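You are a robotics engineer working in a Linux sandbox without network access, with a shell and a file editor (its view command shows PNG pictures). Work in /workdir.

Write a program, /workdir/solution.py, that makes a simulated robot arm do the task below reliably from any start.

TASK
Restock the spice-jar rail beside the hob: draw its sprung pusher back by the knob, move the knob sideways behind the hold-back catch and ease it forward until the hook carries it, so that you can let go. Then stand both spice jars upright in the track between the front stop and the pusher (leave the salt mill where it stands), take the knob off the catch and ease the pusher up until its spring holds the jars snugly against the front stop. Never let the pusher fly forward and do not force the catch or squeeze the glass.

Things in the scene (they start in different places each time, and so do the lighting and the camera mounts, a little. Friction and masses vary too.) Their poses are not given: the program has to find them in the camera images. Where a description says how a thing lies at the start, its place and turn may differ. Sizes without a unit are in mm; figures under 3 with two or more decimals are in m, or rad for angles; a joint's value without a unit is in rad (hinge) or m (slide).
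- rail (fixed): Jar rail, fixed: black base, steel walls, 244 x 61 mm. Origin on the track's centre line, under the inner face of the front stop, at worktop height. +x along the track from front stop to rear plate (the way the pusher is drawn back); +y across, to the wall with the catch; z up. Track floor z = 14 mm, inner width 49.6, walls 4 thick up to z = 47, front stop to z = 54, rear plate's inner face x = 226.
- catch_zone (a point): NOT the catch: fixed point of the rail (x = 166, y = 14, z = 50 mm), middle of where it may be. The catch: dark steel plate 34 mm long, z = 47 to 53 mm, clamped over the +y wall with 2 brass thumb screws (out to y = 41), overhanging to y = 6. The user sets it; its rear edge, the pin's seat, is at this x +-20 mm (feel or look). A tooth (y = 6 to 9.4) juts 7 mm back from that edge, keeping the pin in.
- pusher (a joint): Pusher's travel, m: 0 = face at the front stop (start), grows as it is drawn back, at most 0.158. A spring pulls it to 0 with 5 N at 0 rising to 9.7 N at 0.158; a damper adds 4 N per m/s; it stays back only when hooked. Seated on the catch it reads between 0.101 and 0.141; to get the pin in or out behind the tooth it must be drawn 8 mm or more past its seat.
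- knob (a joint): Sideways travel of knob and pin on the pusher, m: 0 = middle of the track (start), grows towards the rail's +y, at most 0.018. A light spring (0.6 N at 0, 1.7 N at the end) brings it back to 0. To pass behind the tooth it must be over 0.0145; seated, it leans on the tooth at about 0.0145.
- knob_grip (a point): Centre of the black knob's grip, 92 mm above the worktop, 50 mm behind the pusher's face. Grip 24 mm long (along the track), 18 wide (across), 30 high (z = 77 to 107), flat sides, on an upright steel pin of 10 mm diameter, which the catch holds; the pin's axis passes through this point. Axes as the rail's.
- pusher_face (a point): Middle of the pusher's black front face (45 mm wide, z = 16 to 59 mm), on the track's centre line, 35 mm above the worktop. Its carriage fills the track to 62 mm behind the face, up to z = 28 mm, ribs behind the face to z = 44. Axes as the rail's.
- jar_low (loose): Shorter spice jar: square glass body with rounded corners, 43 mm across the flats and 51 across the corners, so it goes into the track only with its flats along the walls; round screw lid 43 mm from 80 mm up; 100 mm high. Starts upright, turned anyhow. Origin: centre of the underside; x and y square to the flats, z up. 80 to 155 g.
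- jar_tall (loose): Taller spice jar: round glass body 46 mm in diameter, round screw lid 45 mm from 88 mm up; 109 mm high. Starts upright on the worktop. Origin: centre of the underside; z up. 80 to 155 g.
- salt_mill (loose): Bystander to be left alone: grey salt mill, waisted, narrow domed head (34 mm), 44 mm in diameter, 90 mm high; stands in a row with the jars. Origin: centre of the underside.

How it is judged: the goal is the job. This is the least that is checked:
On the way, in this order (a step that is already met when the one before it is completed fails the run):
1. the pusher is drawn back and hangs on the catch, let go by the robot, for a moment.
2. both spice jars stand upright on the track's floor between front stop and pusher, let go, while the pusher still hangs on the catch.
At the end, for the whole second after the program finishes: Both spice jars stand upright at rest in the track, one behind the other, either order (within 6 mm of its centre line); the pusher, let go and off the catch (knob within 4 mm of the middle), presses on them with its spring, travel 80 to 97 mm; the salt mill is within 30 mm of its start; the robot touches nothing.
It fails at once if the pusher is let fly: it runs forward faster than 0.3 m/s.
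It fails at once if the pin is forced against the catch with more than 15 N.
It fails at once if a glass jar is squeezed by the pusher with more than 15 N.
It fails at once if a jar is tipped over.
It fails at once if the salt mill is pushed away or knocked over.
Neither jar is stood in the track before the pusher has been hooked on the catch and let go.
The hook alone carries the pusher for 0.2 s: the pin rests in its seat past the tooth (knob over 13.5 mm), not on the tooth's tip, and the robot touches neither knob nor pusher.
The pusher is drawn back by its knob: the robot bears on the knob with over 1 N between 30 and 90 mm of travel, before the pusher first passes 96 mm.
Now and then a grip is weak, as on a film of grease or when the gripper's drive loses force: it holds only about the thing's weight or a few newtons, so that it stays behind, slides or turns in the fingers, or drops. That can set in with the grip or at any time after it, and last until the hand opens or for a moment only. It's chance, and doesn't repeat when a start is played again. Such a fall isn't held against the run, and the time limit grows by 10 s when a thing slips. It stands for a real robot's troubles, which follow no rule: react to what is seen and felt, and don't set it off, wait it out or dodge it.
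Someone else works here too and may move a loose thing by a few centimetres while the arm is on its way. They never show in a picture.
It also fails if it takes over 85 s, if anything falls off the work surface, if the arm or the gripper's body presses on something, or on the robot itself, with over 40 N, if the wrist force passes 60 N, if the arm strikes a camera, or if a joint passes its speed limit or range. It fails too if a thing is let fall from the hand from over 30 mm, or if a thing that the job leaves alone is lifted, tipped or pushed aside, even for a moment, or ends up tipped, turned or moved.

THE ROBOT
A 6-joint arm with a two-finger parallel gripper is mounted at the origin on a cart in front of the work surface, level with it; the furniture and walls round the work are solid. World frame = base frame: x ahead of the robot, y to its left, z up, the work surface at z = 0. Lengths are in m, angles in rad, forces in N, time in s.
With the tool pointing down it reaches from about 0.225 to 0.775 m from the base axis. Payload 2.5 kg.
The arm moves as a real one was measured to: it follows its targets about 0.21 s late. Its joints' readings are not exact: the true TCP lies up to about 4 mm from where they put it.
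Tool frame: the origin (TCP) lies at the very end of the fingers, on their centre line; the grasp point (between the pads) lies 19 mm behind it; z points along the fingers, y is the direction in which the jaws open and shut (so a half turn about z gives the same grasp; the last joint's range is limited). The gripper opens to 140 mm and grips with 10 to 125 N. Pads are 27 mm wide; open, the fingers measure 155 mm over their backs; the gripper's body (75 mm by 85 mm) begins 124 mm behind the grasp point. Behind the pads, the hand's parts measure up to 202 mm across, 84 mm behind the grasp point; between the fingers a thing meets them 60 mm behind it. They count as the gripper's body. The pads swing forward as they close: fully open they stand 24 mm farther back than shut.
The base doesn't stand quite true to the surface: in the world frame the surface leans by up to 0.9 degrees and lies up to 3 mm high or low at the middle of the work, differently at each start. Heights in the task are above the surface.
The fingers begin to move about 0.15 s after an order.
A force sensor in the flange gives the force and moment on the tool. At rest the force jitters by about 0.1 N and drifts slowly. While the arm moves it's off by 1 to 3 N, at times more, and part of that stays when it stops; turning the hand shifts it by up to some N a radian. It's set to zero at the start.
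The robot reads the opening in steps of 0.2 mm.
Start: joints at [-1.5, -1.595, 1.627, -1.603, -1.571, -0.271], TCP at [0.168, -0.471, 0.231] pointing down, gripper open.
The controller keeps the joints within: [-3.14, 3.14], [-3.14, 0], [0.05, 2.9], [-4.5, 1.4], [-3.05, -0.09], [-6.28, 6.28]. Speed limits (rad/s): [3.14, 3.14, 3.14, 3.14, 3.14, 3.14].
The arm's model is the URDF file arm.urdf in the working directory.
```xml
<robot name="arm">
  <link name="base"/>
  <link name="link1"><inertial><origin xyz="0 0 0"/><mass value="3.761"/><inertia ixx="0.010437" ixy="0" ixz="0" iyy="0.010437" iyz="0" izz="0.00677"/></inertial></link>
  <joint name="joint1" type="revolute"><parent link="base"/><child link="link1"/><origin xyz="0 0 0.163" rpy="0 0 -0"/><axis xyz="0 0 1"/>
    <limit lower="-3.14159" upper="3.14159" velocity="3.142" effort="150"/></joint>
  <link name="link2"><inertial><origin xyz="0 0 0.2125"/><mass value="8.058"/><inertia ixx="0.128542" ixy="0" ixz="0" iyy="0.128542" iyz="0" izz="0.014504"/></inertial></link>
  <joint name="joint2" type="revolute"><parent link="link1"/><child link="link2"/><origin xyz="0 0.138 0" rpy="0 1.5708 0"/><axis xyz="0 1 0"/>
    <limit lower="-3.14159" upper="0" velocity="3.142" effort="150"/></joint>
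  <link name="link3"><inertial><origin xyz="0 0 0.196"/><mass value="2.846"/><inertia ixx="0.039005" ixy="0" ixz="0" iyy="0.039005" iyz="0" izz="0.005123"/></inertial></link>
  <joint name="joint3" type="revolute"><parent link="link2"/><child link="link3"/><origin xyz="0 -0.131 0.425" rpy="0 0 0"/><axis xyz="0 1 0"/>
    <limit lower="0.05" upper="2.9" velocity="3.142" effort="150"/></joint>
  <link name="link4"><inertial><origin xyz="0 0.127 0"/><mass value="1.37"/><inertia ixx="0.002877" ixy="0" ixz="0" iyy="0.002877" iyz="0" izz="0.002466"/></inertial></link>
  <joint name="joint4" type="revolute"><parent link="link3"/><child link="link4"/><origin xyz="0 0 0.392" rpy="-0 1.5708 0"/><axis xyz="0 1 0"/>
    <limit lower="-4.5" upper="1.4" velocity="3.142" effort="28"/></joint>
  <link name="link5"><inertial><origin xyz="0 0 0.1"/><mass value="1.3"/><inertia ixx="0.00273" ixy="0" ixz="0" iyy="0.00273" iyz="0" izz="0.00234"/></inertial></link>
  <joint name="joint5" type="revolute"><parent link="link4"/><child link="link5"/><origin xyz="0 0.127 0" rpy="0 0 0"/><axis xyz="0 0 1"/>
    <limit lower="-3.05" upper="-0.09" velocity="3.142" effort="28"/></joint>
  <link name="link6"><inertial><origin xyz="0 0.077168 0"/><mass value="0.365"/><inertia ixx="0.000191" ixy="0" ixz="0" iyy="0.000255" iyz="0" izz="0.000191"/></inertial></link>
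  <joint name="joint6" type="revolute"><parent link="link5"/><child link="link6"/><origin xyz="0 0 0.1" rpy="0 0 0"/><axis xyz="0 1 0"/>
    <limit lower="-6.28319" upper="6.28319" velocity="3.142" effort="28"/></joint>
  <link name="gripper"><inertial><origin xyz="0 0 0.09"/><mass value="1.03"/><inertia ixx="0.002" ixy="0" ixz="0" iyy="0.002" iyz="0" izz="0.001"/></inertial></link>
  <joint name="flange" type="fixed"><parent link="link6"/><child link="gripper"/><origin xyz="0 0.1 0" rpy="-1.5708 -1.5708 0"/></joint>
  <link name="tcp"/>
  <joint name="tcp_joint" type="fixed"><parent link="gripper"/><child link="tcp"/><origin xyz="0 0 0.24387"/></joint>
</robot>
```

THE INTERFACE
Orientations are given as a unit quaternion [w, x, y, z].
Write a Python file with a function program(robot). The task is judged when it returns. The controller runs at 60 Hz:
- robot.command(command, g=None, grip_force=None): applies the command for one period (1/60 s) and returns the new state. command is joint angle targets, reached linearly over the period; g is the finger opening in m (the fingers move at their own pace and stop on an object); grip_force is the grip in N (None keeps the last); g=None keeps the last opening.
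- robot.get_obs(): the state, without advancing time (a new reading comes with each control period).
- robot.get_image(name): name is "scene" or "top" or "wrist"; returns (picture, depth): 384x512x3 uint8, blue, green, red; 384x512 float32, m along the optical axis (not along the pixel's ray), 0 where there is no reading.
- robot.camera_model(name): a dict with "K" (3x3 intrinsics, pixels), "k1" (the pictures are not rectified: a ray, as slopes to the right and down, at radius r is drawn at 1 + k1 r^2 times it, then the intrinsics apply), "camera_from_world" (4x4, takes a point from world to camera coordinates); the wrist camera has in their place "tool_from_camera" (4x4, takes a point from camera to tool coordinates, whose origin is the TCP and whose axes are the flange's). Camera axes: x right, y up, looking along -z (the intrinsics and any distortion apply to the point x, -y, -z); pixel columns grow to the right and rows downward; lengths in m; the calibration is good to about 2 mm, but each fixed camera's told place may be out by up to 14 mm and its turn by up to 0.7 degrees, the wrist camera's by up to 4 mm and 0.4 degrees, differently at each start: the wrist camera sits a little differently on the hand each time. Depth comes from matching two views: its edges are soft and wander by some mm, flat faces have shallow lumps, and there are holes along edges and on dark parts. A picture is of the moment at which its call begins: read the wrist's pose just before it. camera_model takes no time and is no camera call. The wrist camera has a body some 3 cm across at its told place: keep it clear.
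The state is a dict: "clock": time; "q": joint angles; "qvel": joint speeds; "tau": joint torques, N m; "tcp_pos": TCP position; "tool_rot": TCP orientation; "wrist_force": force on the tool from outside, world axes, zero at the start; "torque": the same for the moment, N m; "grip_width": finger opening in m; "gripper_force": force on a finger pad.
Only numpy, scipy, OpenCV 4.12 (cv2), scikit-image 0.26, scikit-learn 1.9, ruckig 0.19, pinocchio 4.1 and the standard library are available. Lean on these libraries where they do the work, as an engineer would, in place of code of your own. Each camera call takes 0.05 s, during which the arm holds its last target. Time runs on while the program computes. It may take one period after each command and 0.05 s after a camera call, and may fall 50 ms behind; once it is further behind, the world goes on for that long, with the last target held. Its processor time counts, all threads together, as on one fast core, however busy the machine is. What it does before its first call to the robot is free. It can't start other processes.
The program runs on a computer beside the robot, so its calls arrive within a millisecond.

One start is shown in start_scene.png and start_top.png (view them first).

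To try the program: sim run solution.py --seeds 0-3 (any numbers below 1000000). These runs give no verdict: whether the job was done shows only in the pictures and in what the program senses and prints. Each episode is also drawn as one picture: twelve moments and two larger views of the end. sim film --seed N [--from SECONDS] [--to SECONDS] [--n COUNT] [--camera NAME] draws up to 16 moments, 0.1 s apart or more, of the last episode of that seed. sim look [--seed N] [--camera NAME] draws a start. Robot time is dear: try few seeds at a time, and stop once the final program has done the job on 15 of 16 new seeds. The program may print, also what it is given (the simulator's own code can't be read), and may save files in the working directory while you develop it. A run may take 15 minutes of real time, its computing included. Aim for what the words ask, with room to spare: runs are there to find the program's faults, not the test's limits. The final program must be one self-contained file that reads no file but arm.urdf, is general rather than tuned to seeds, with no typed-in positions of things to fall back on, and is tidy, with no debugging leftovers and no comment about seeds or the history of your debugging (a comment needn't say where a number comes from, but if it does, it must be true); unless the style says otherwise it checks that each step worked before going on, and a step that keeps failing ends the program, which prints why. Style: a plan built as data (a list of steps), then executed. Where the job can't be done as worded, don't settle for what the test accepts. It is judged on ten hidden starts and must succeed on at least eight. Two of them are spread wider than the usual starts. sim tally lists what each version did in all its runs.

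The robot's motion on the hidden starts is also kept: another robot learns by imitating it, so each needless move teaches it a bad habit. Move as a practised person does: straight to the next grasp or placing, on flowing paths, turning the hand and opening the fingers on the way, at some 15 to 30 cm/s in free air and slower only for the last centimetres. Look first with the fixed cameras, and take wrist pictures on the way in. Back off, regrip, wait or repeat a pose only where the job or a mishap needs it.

View /workdir/start_scene.png

View /workdir/start_top.png

```bash
cd /workdir; ls -la; cat arm.urdf; sim --help; nproc; python3 -V
```

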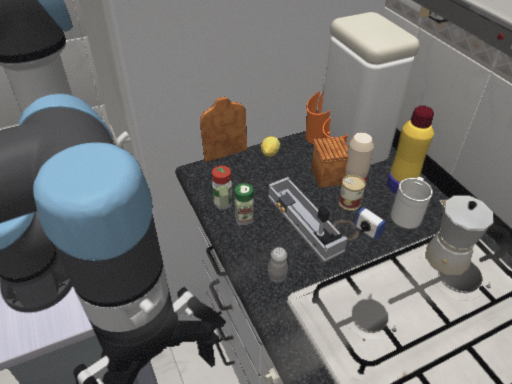

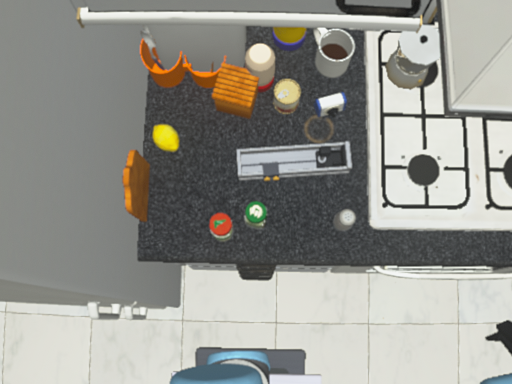

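```text
total 572
drwxr-xr-x  3 agent agent   4096 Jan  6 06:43 .
drwxr-xr-x 23 root  root    4096 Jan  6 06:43 ..
-rw-r--r--  1 agent agent   2854 Jan  1  1970 arm.urdf
drwxr-xr-x  2 agent agent   4096 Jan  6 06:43 pics
-rw-r--r--  1 agent agent 319648 Jan  1  1970 start_scene.png
-rw-r--r--  1 agent agent 241728 Jan  1  1970 start_top.png
<robot name="arm">
  <link name="base"/>
  <link name="link1"><inertial><origin xyz="0 0 0"/><mass value="3.761"/><inertia ixx="0.010437" ixy="0" ixz="0" iyy="0.010437" iyz="0" izz="0.00677"/></inertial></link>
  <joint name="joint1" type="revolute"><parent link="base"/><child link="link1"/><origin xyz="0 0 0.163" rpy="0 0 -0"/><axis xyz="0 0 1"/>
    <limit lower="-3.14159" upper="3.14159" velocity="3.142" effort="150"/></joint>
  <link name="link2"><inertial><origin xyz="0 0 0.2125"/><mass value="8.058"/><inertia ixx="0.128542" ixy="0" ixz="0" iyy="0.128542" iyz="0" izz="0.014504"/></inertial></link>
  <joint name="joint2" type="revolute"><parent link="link1"/><child link="link2"/><origin xyz="0 0.138 0" rpy="0 1.5708 0"/><axis xyz="0 1 0"/>
    <limit lower="-3.14159" upper="0" velocity="3.142" effort="150"/></joint>
  <link name="link3"><inertial><origin xyz="0 0 0.196"/><mass value="2.846"/><inertia ixx="0.039005" ixy="0" ixz="0" iyy="0.039005" iyz="0" izz="0.005123"/></inertial></link>
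  <joint name="joint3" type="revolute"><parent link="link2"/><child link="link3"/><origin xyz="0 -0.131 0.425" rpy="0 0 0"/><axis xyz="0 1 0"/>
    <limit lower="0.05" upper="2.9" velocity="3.142" effort="150"/></joint>
  <link name="link4"><inertial><origin xyz="0 0.127 0"/><mass value="1.37"/><inertia ixx="0.002877" ixy="0" ixz="0" iyy="0.002877" iyz="0" izz="0.002466"/></inertial></link>
  <joint name="joint4" type="revolute"><parent link="link3"/><child link="link4"/><origin xyz="0 0 0.392" rpy="-0 1.5708 0"/><axis xyz="0 1 0"/>
    <limit lower="-4.5" upper="1.4" velocity="3.142" effort="28"/></joint>
  <link name="link5"><inertial><origin xyz="0 0 0.1"/><mass value="1.3"/><inertia ixx="0.00273" ixy="0" ixz="0" iyy="0.00273" iyz="0" izz="0.00234"/></inertial></link>
  <joint name="joint5" type="revolute"><parent link="link4"/><child link="link5"/><origin xyz="0 0.127 0" rpy="0 0 0"/><axis xyz="0 0 1"/>
    <limit lower="-3.05" upper="-0.09" velocity="3.142" effort="28"/></joint>
  <link name="link6"><inertial><origin xyz="0 0.077168 0"/><mass value="0.365"/><inertia ixx="0.000191" ixy="0" ixz="0" iyy="0.000255" iyz="0" izz="0.000191"/></inertial></link>
  <joint name="joint6" type="revolute"><parent link="link5"/><child link="link6"/><origin xyz="0 0 0.1" rpy="0 0 0"/><axis xyz="0 1 0"/>
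    <limit lower="-6.28319" upper="6.28319" velocity="3.142" effort="28"/></joint>
  <link name="gripper"><inertial><origin xyz="0 0 0.09"/><mass value="1.03"/><inertia ixx="0.002" ixy="0" ixz="0" iyy="0.002" iyz="0" izz="0.001"/></inertial></link>
  <joint name="flange" type="fixed"><parent link="link6"/><child link="gripper"/><origin xyz="0 0.1 0" rpy="-1.5708 -1.5708 0"/></joint>
  <link name="tcp"/>
  <joint name="tcp_joint" type="fixed"><parent link="gripper"/><child link="tcp"/><origin xyz="0 0 0.24387"/></joint>
</robot>usage: sim [-h] {run,look,film,tally} ...

positional arguments:
  {run,look,film,tally}

options:
  -h, --help            show this help message and exit
4
Python 3.13.15
```

```bash
cd /workdir; sim run --help; sim look --help; sim film --help; ls pics; for s in 0 1 2; do sim look --seed $s; done; ls pics
```

```text
usage: sim run [-h] [--seeds SEEDS] [--film] program

positional arguments:
  program

options:
  -h, --help     show this help message and exit
  --seeds SEEDS
  --film
usage: sim look [-h] [--seed SEED] [--camera CAMERA]

options:
  -h, --help       show this help message and exit
  --seed SEED
  --camera CAMERA
usage: sim film [-h] [--seed SEED] [--from START] [--to STOP] [--n N]
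                [--camera CAMERA]

options:
  -h, --help       show this help message and exit
  --seed SEED
  --from START
  --to STOP
  --n N
  --camera CAMERA
picture: /workdir/pics/look_1.png
picture: /workdir/pics/look_2.png
picture: /workdir/pics/look_3.png
look_1.png
look_2.png
look_3.png
```

View /workdir/pics/look_1.png

View /workdir/pics/look_2.png

View /workdir/pics/look_3.png

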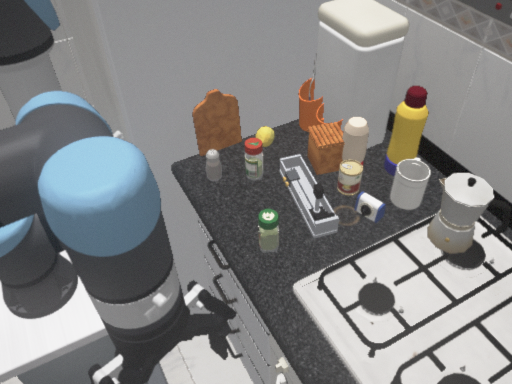

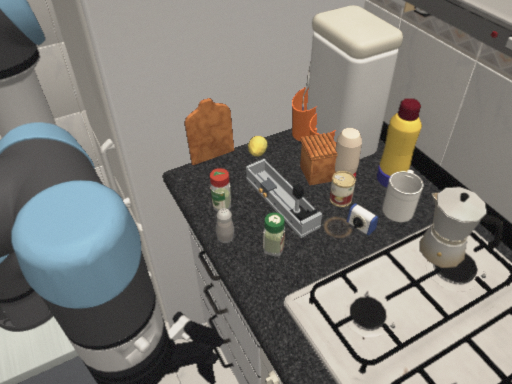

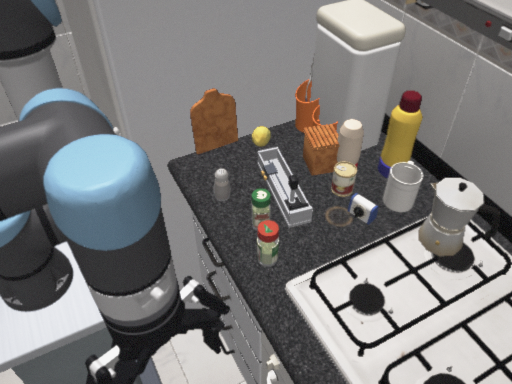

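```bash
mkdir -p /workdir/dev/data; cd /workdir; cat > dev/grab.py <<'E'
import pickle, time, numpy as np
def program(robot):
    d={'obs':robot.get_obs()}
    for n in ('top','scene','wrist'):
        d[n]=(robot.get_image(n),robot.camera_model(n))
    d['top2']=robot.get_image('top')
    import os
    k=len([f for f in os.listdir('/workdir/dev/data') if f.startswith('g')])
    pickle.dump(d,open(f'/workdir/dev/data/g{k}.pkl','wb'))
    if k==0:
        np.set_printoptions(precision=4,suppress=True)
        print(d['obs'])
        for n in ('top','scene','wrist'): print(n,d[n][1])
E
sim run dev/grab.py --seeds 0-5; ls dev/data pics
```

```text
seed 0: ran (1.5 s)
  peaks (forces smoothed over 0.04 s; joint_speed as a share of its limit): {'wrist_N': 0.03, 'joint_speed': 0.0}
seed 1: ran (1.5 s)
  peaks (forces smoothed over 0.04 s; joint_speed as a share of its limit): {'wrist_N': 0.02, 'joint_speed': 0.0}
seed 2: ran (1.5 s)
  peaks (forces smoothed over 0.04 s; joint_speed as a share of its limit): {'wrist_N': 0.03, 'joint_speed': 0.0}
  printed:
    {'clock': 0.0, 'q': array([-1.5003, -1.5945,  1.6272, -1.6035, -1.5708, -0.2713]), 'qvel': array([-0.0005, -0.0004,  0.0004,  0.0009,  0.0004, -0.0006]), 'tau': array([ -0.2317, -22.1266, -23.7263,  -2.6549,  -0.0025,  -0.0042]), 'tcp_pos': array([ 0.1676, -0.4711,  0.2312]), 'tool_rot': array([ 0.    ,  0.8171, -0.5766, -0.    ]), 'wrist_force': array([0., 0., 0.]), 'torque': array([-0.0001,  0.0007,  0.0005]), 'gripper_force': 0.0, 'grip_width': 0.140008}
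    top {'K': array([[648.1849,   0.    , 256.5941],
           [  0.    , 648.1849, 184.9385],
           [  0.    ,   0.    ,   1.    ]]), 'k1': -0.22032758843668424, 'camera_from_world': array([[-0.0301, -0.9993, -0.021 , -0.0056],
           [ 0.9801, -0.0337,  0.1956, -0.5402],
           [-0.1962, -0.0147,  0.9804, -1.3202],
           [ 0.    ,  0.    ,  0.    ,  1.    ]])}
    scene {'K': array([[460.716 ,   0.    , 260.5257],
           [  0.    , 460.716 , 189.4271],
           [  0.    ,   0.    ,   1.    ]]), 'k1': -0.034461205789735265, 'camera_from_world': array([[ 0.8811, -0.473 , -0.0023, -0.4752],
           [ 0.3281,  0.6077,  0.7232, -0.2049],
           [-0.3406, -0.638 ,  0.6906, -0.9888],
           [ 0.    ,  0.    ,  0.    ,  1.    ]])}
    wrist {'K': array([[274.2445,   0.    , 256.3267],
           [  0.    , 274.2445, 197.1762],
           [  0.    ,   0.    ,   1.    ]]), 'k1': -0.05764398751002872, 'tool_from_camera': array([[ 0.0004,  0.9734,  0.229 ,  0.0774],
           [ 1.    , -0.0007,  0.0012,  0.0143],
           [ 0.0013,  0.229 , -0.9734, -0.2234],
           [ 0.    ,  0.    ,  0.    ,  1.    ]])}
seed 3: ran (1.5 s)
  peaks (forces smoothed over 0.04 s; joint_speed as a share of its limit): {'wrist_N': 0.03, 'joint_speed': 0.0}
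seed 4: ran (1.5 s)
  peaks (forces smoothed over 0.04 s; joint_speed as a share of its limit): {'wrist_N': 0.02, 'joint_speed': 0.0}
seed 5: ran (1.5 s)
  peaks (forces smoothed over 0.04 s; joint_speed as a share of its limit): {'wrist_N': 0.02, 'joint_speed': 0.0}
6 run
dev/data:
g0.pkl
g1.pkl
g2.pkl
g3.pkl
g4.pkl
g5.pkl

pics:
look_1.png
look_2.png
look_3.png
```

```bash
cd /workdir; cat > dev/common.py <<'E'
import pickle, numpy as np, cv2
np.set_printoptions(precision=4,suppress=True,linewidth=160)
def rays(m):
    K=m['K'];v,u=np.mgrid[0:384,0:512]
    x=(u-K[0,2])/K[0,0];y=(v-K[1,2])/K[1,1]
    a,b=x.copy(),y.copy()
    for _ in range(12):
        s=1+m['k1']*(a*a+b*b);a,b=x/s,y/s
    return np.dstack([a,-b,-np.ones_like(a)])
def cloud(dep,m,T=None):
    if T is None:T=np.linalg.inv(m['camera_from_world'])
    return (rays(m)*dep[...,None])@T[:3,:3].T+T[:3,3]
E
cat > dev/v1.py <<'E'
from common import *
rows=[]
for k in range(6):
    d=pickle.load(open(f'data/g{k}.pkl','rb'))
    (im,dep),m=d['top']
    P=cloud(dep,m)
    print(np.linalg.inv(m['camera_from_world'])[:3,3],np.linalg.inv(d['scene'][1]['camera_from_world'])[:3,3],d['wrist'][1]['tool_from_camera'][:3,3],d['obs']['q'])
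    z=cv2.applyColorMap(np.clip((P[...,2]+.02)/.15*255,0,255).astype(np.uint8),cv2.COLORMAP_TURBO);z[dep==0]=0
    (im2,dep2),m2=d['scene']
    P2=cloud(dep2,m2)
    z2=cv2.applyColorMap(np.clip((P2[...,2]+.02)/.15*255,0,255).astype(np.uint8),cv2.COLORMAP_TURBO);z2[dep2==0]=0
    rows.append(np.hstack([im[60:280,120:390],z[60:280,120:390],im2[100:320,150:420],z2[100:320,150:420]]))
cv2.imwrite('a.png',cv2.resize(np.vstack(rows[:3]),None,fx=1.8,fy=1.8,interpolation=cv2.INTER_CUBIC))
cv2.imwrite('b.png',cv2.resize(np.vstack(rows[3:]),None,fx=1.8,fy=1.8,interpolation=cv2.INTER_CUBIC))
cv2.imwrite('c.png',d['wrist'][0][0])
E
cd dev; python3 v1.py
```

View /workdir/dev/a.png

View /workdir/dev/b.png

View /workdir/dev/c.png

```text
[ 0.2702 -0.0432  1.4   ] [ 0.1491 -0.7311  0.83  ] [ 0.0774  0.0143 -0.2234] [-1.5003 -1.5945  1.6272 -1.6035 -1.5708 -0.2713]
[ 0.2976 -0.0162  1.3664] [ 0.1886 -0.7071  0.838 ] [ 0.0774  0.0143 -0.2234] [-1.5003 -1.5945  1.6272 -1.6035 -1.5708 -0.2713]
[ 0.2911 -0.0211  1.3772] [ 0.1588 -0.7355  0.8351] [ 0.0774  0.0143 -0.2234] [-1.5003 -1.5945  1.6272 -1.6035 -1.5708 -0.2713]
[ 0.2675 -0.0346  1.3884] [ 0.151  -0.7125  0.8328] [ 0.0774  0.0143 -0.2234] [-1.5003 -1.5945  1.6272 -1.6035 -1.5708 -0.2713]
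[ 0.2961 -0.0157  1.3617] [ 0.1763 -0.6976  0.8697] [ 0.0774  0.0143 -0.2234] [-1.5003 -1.5945  1.6272 -1.6035 -1.5708 -0.2713]
[ 0.2605 -0.0391  1.3895] [ 0.1676 -0.7062  0.8279] [ 0.0774  0.0143 -0.2234] [-1.5003 -1.5945  1.6272 -1.6035 -1.5708 -0.2713]
```

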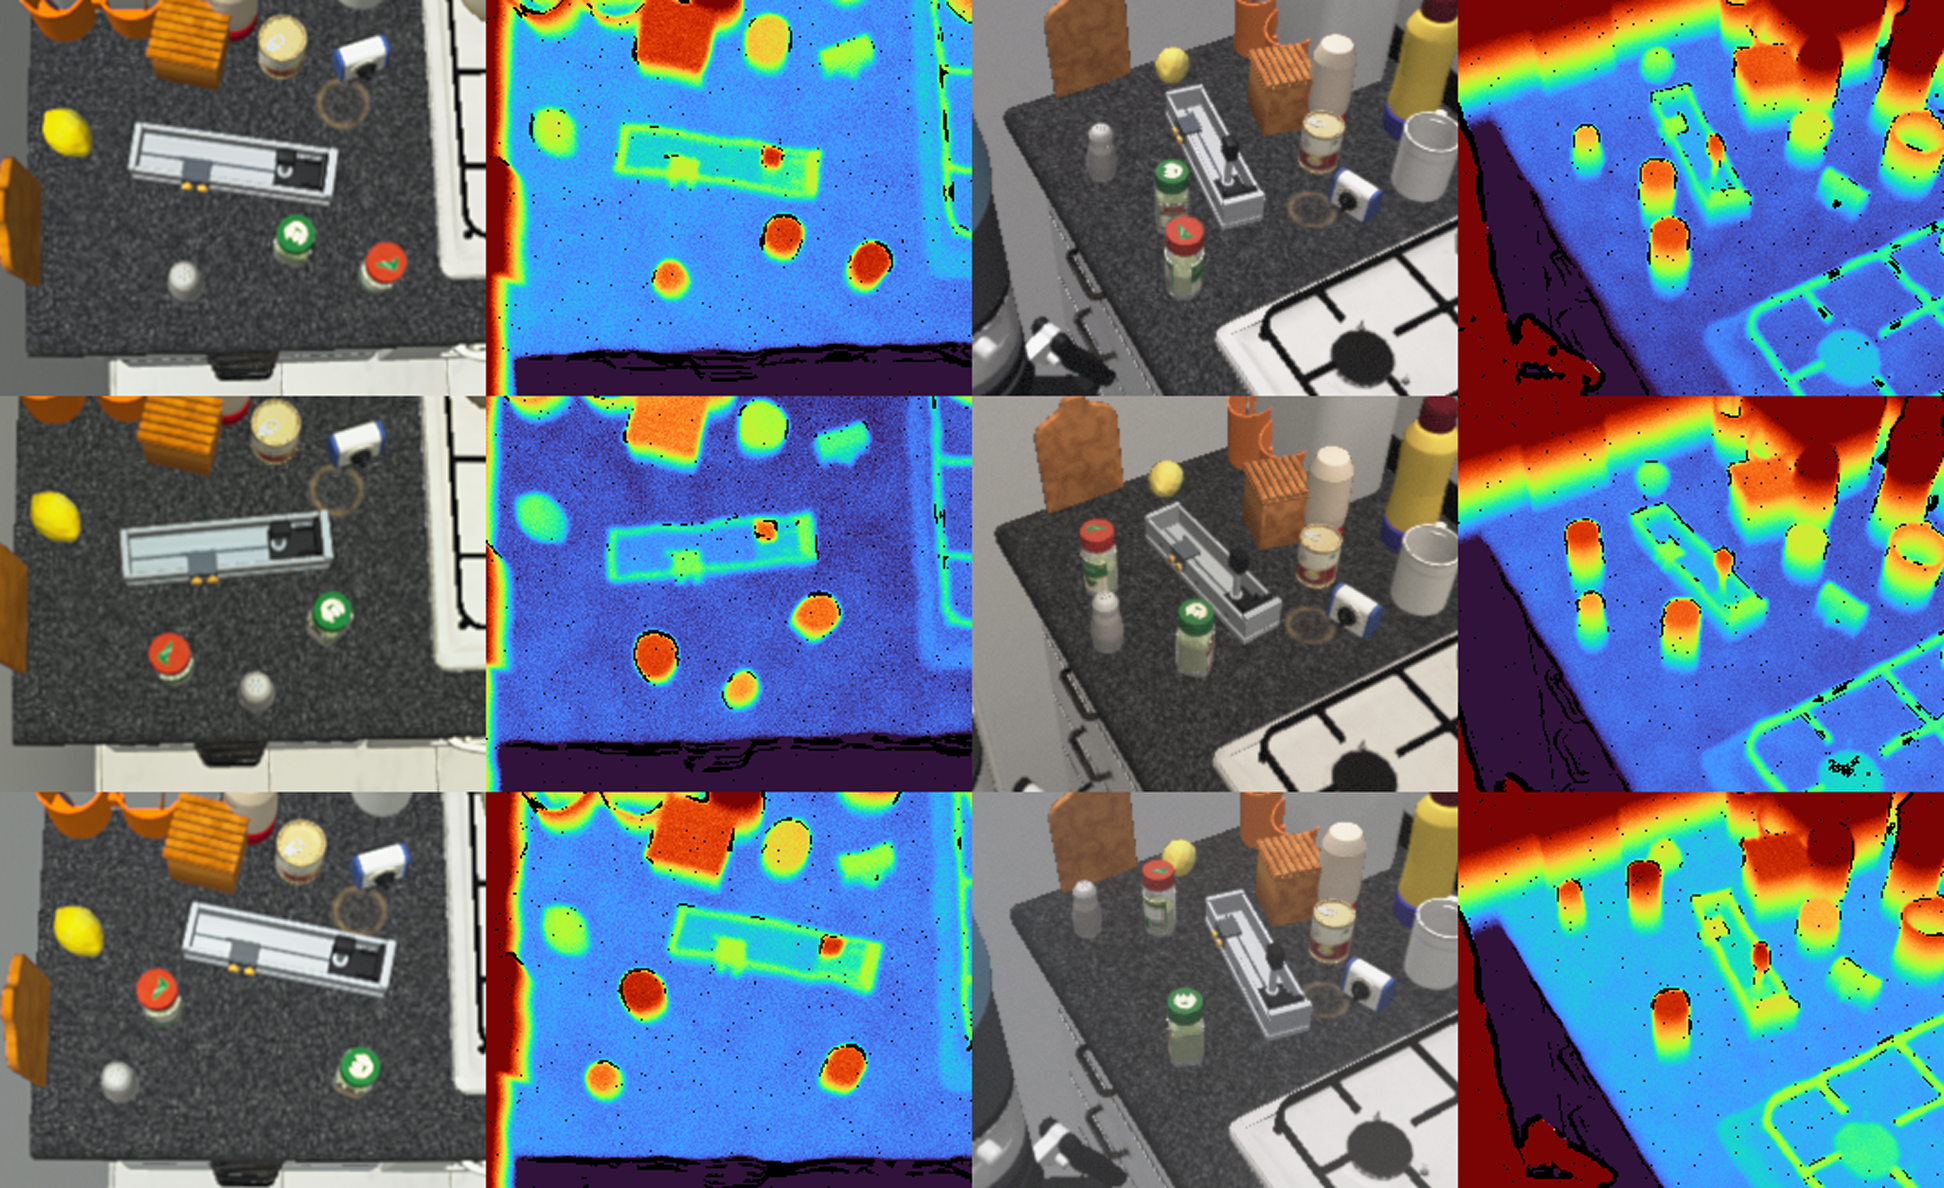

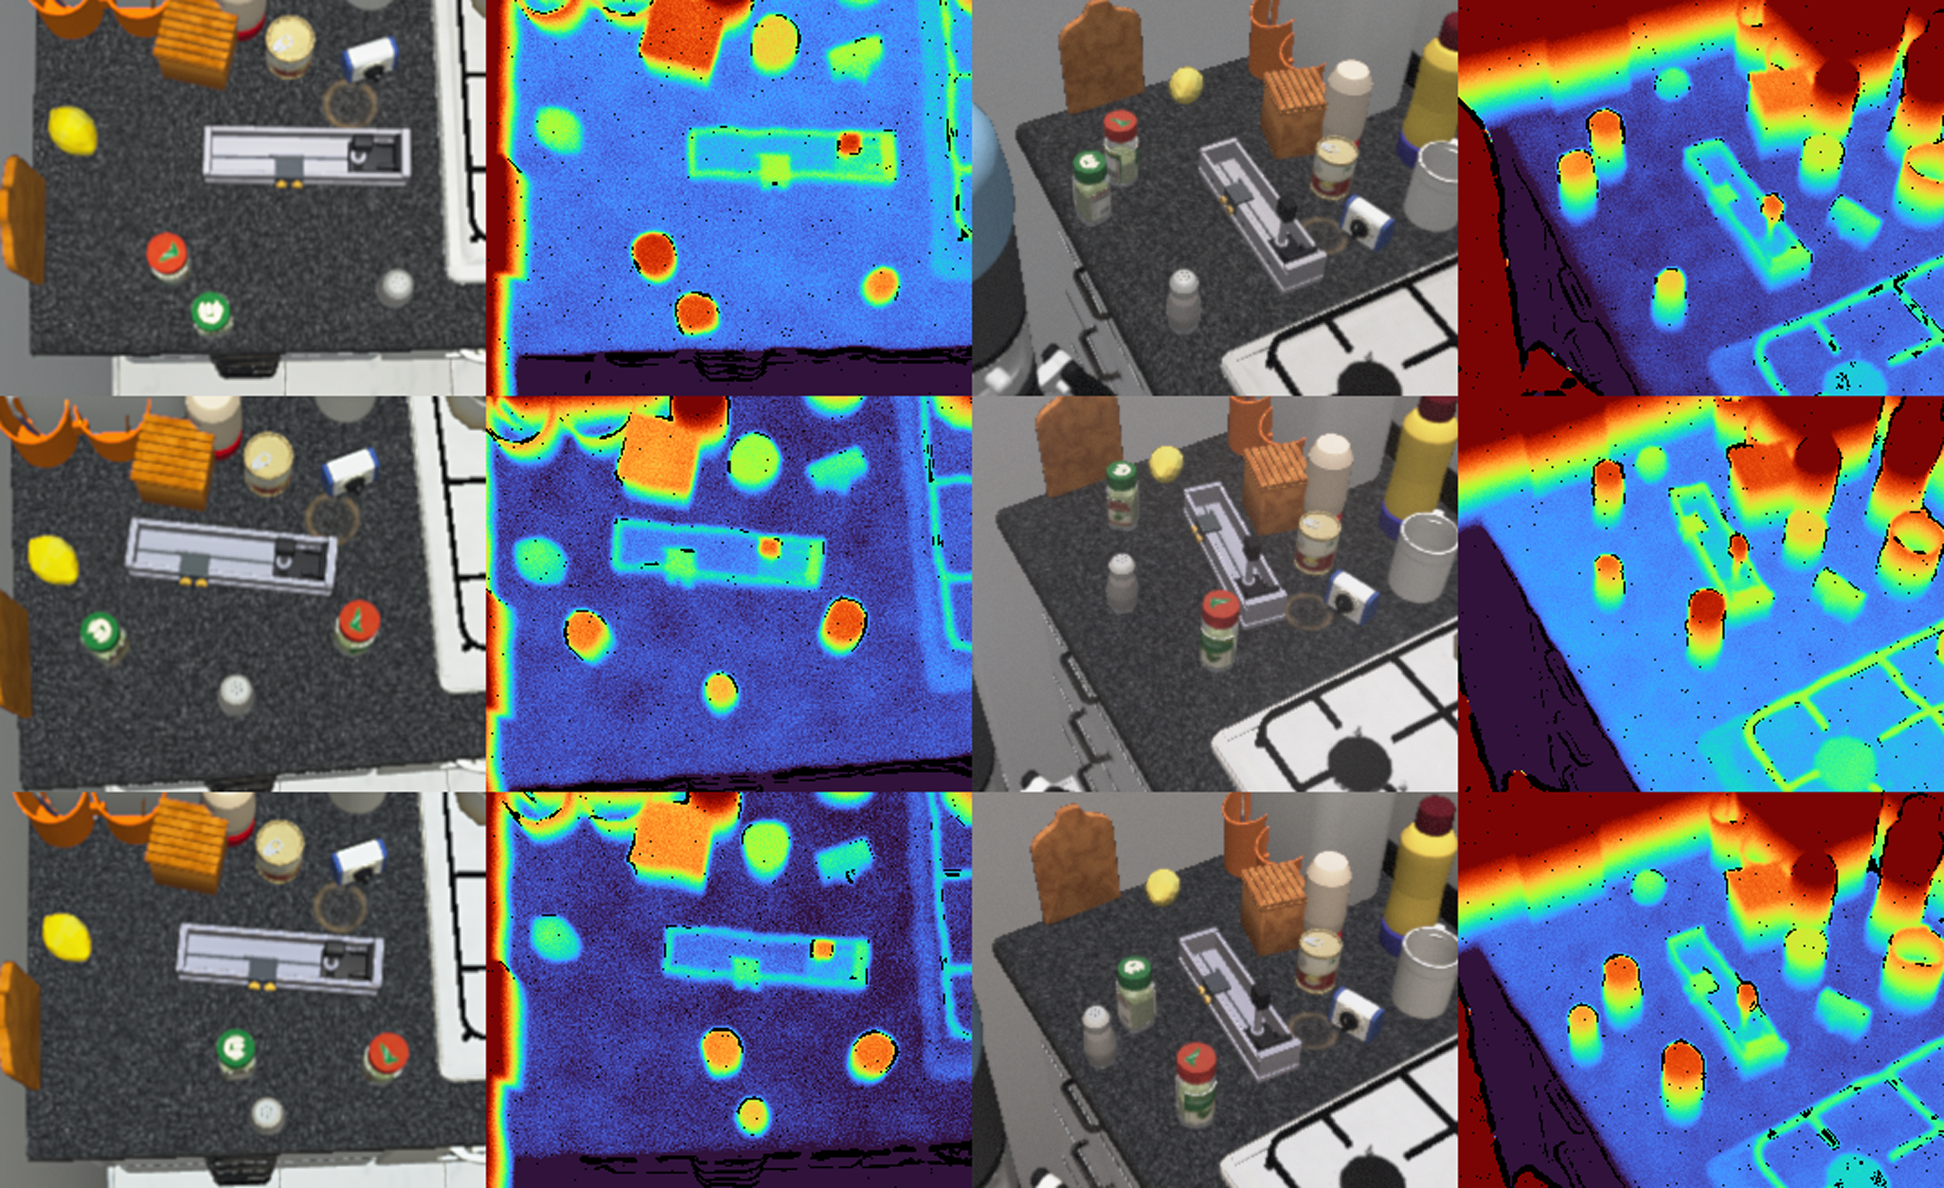

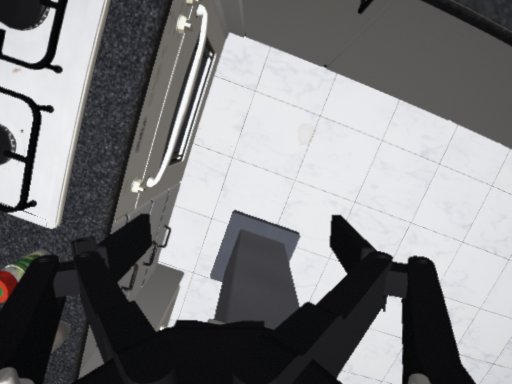

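```bash
cd /workdir/dev; cat > v2.py <<'E'
from common import *
import matplotlib
E
python3 v2.py; cat > v2.py <<'E'
from common import *
outs=[]
for k in (0,4):
    d=pickle.load(open(f'data/g{k}.pkl','rb'))
    H=np.full((450,600),-1.)
    for n in ('top','scene'):
        (im,dep),m=d[n]
        P=cloud(dep,m)[dep>0]
        i=((1.0-P[:,0])/.002).astype(int);j=((.6-P[:,1])/.002).astype(int)
        ok=(i>=0)&(i<450)&(j>=0)&(j<600)
        np.maximum.at(H,(i[ok],j[ok]),P[ok,2])
    z=cv2.applyColorMap(np.clip((H+.02)/.5*255,0,255).astype(np.uint8),cv2.COLORMAP_TURBO);z[H==-1]=0
    z=cv2.resize(z,None,fx=1.6,fy=1.6,interpolation=0)
    for x in np.arange(.1,1,.1):
        cv2.line(z,(0,int((1-x)*800)),(960,int((1-x)*800)),(255,255,255),1);cv2.putText(z,f'{x:.1f}',(0,int((1-x)*800)),0,.5,(255,255,255))
    for y in np.arange(-.5,.6,.1):
        cv2.line(z,(int((.6-y)*800),0),(int((.6-y)*800),720),(255,255,255),1);cv2.putText(z,f'{y:.1f}',(int((.6-y)*800),14),0,.5,(255,255,255))
    outs.append(z)
cv2.imwrite('a.png',np.hstack(outs))
E
python3 v2.py
```

View /workdir/dev/a.png

```text
Traceback (most recent call last):
  File "/workdir/dev/v2.py", line 2, in <module>
    import matplotlib
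ModuleNotFoundError: No module named 'matplotlib'
```

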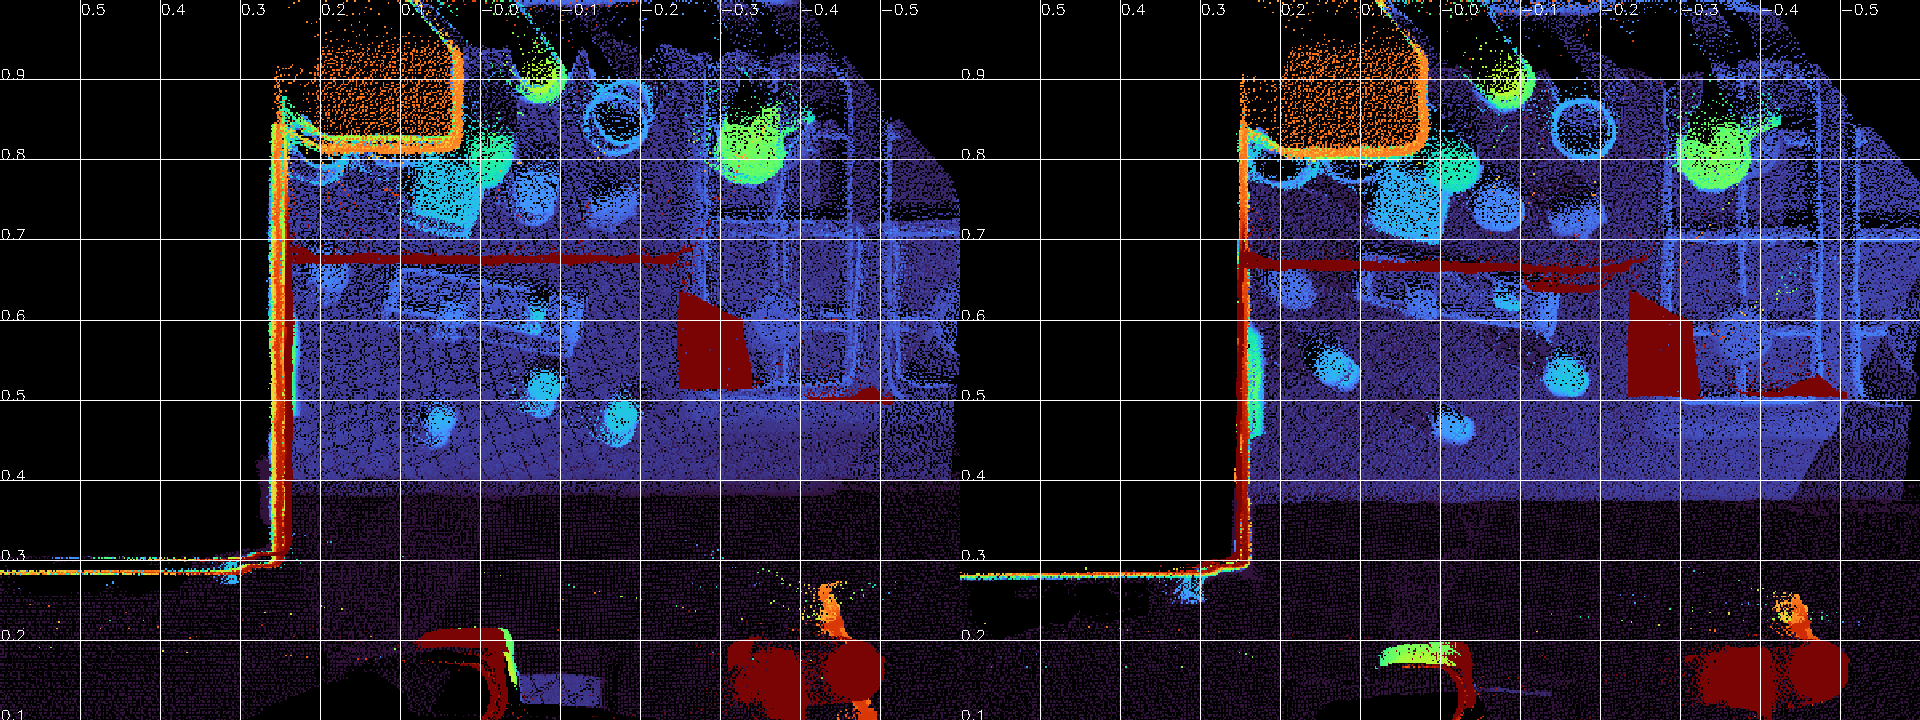

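```bash
cd /workdir/dev; cat > v3.py <<'E'
from common import *
outs=[]
d=pickle.load(open(f'data/g0.pkl','rb'))
Ps=[];Cs=[]
for k in range(6):
  d=pickle.load(open(f'data/g{k}.pkl','rb'))
  for n in ('top','scene','wrist'):
    if n=='wrist':continue
    (im,dep),m=d[n]
    Ps.append(cloud(dep,m)[dep>0]);Cs.append(im[dep>0])
P=np.vstack(Ps);C=np.vstack(Cs)
def view(a,b,sel,a0,flip=1):
    z=np.zeros((900,900,3),np.uint8)+np.uint8([60,0,0])
    j=((P[sel,a]*flip-a0)*700).astype(int);i=((1.2-P[sel,b])*700).astype(int)
    ok=(i>=0)&(i<900)&(j>=0)&(j<900);z[i[ok],j[ok]]=C[sel][ok]
    for x in np.arange(0,1.2,.1):
        cv2.line(z,(0,int((1.2-x)*700)),(900,int((1.2-x)*700)),(0,255,255),1);cv2.putText(z,f'{x:.1f}',(0,int((1.2-x)*700)),0,.5,(255,255,255))
    for y in np.arange(a0,a0+1.3,.1):
        cv2.line(z,(int((y-a0)*700),0),(int((y-a0)*700),900),(0,255,255),1);cv2.putText(z,f'{y*flip:.1f}',(int((y-a0)*700),14),0,.5,(255,255,255))
    return z
cv2.imwrite('a.png',np.hstack([view(0,2,(P[:,1]<.2)&(P[:,0]>.3),0),view(1,2,(P[:,0]>.35),-.5,-1)]))
E
python3 v3.py; sim look --seed 0 --camera top
```

View /workdir/dev/a.png

```text
picture: /workdir/dev/pics/look_4.png
```

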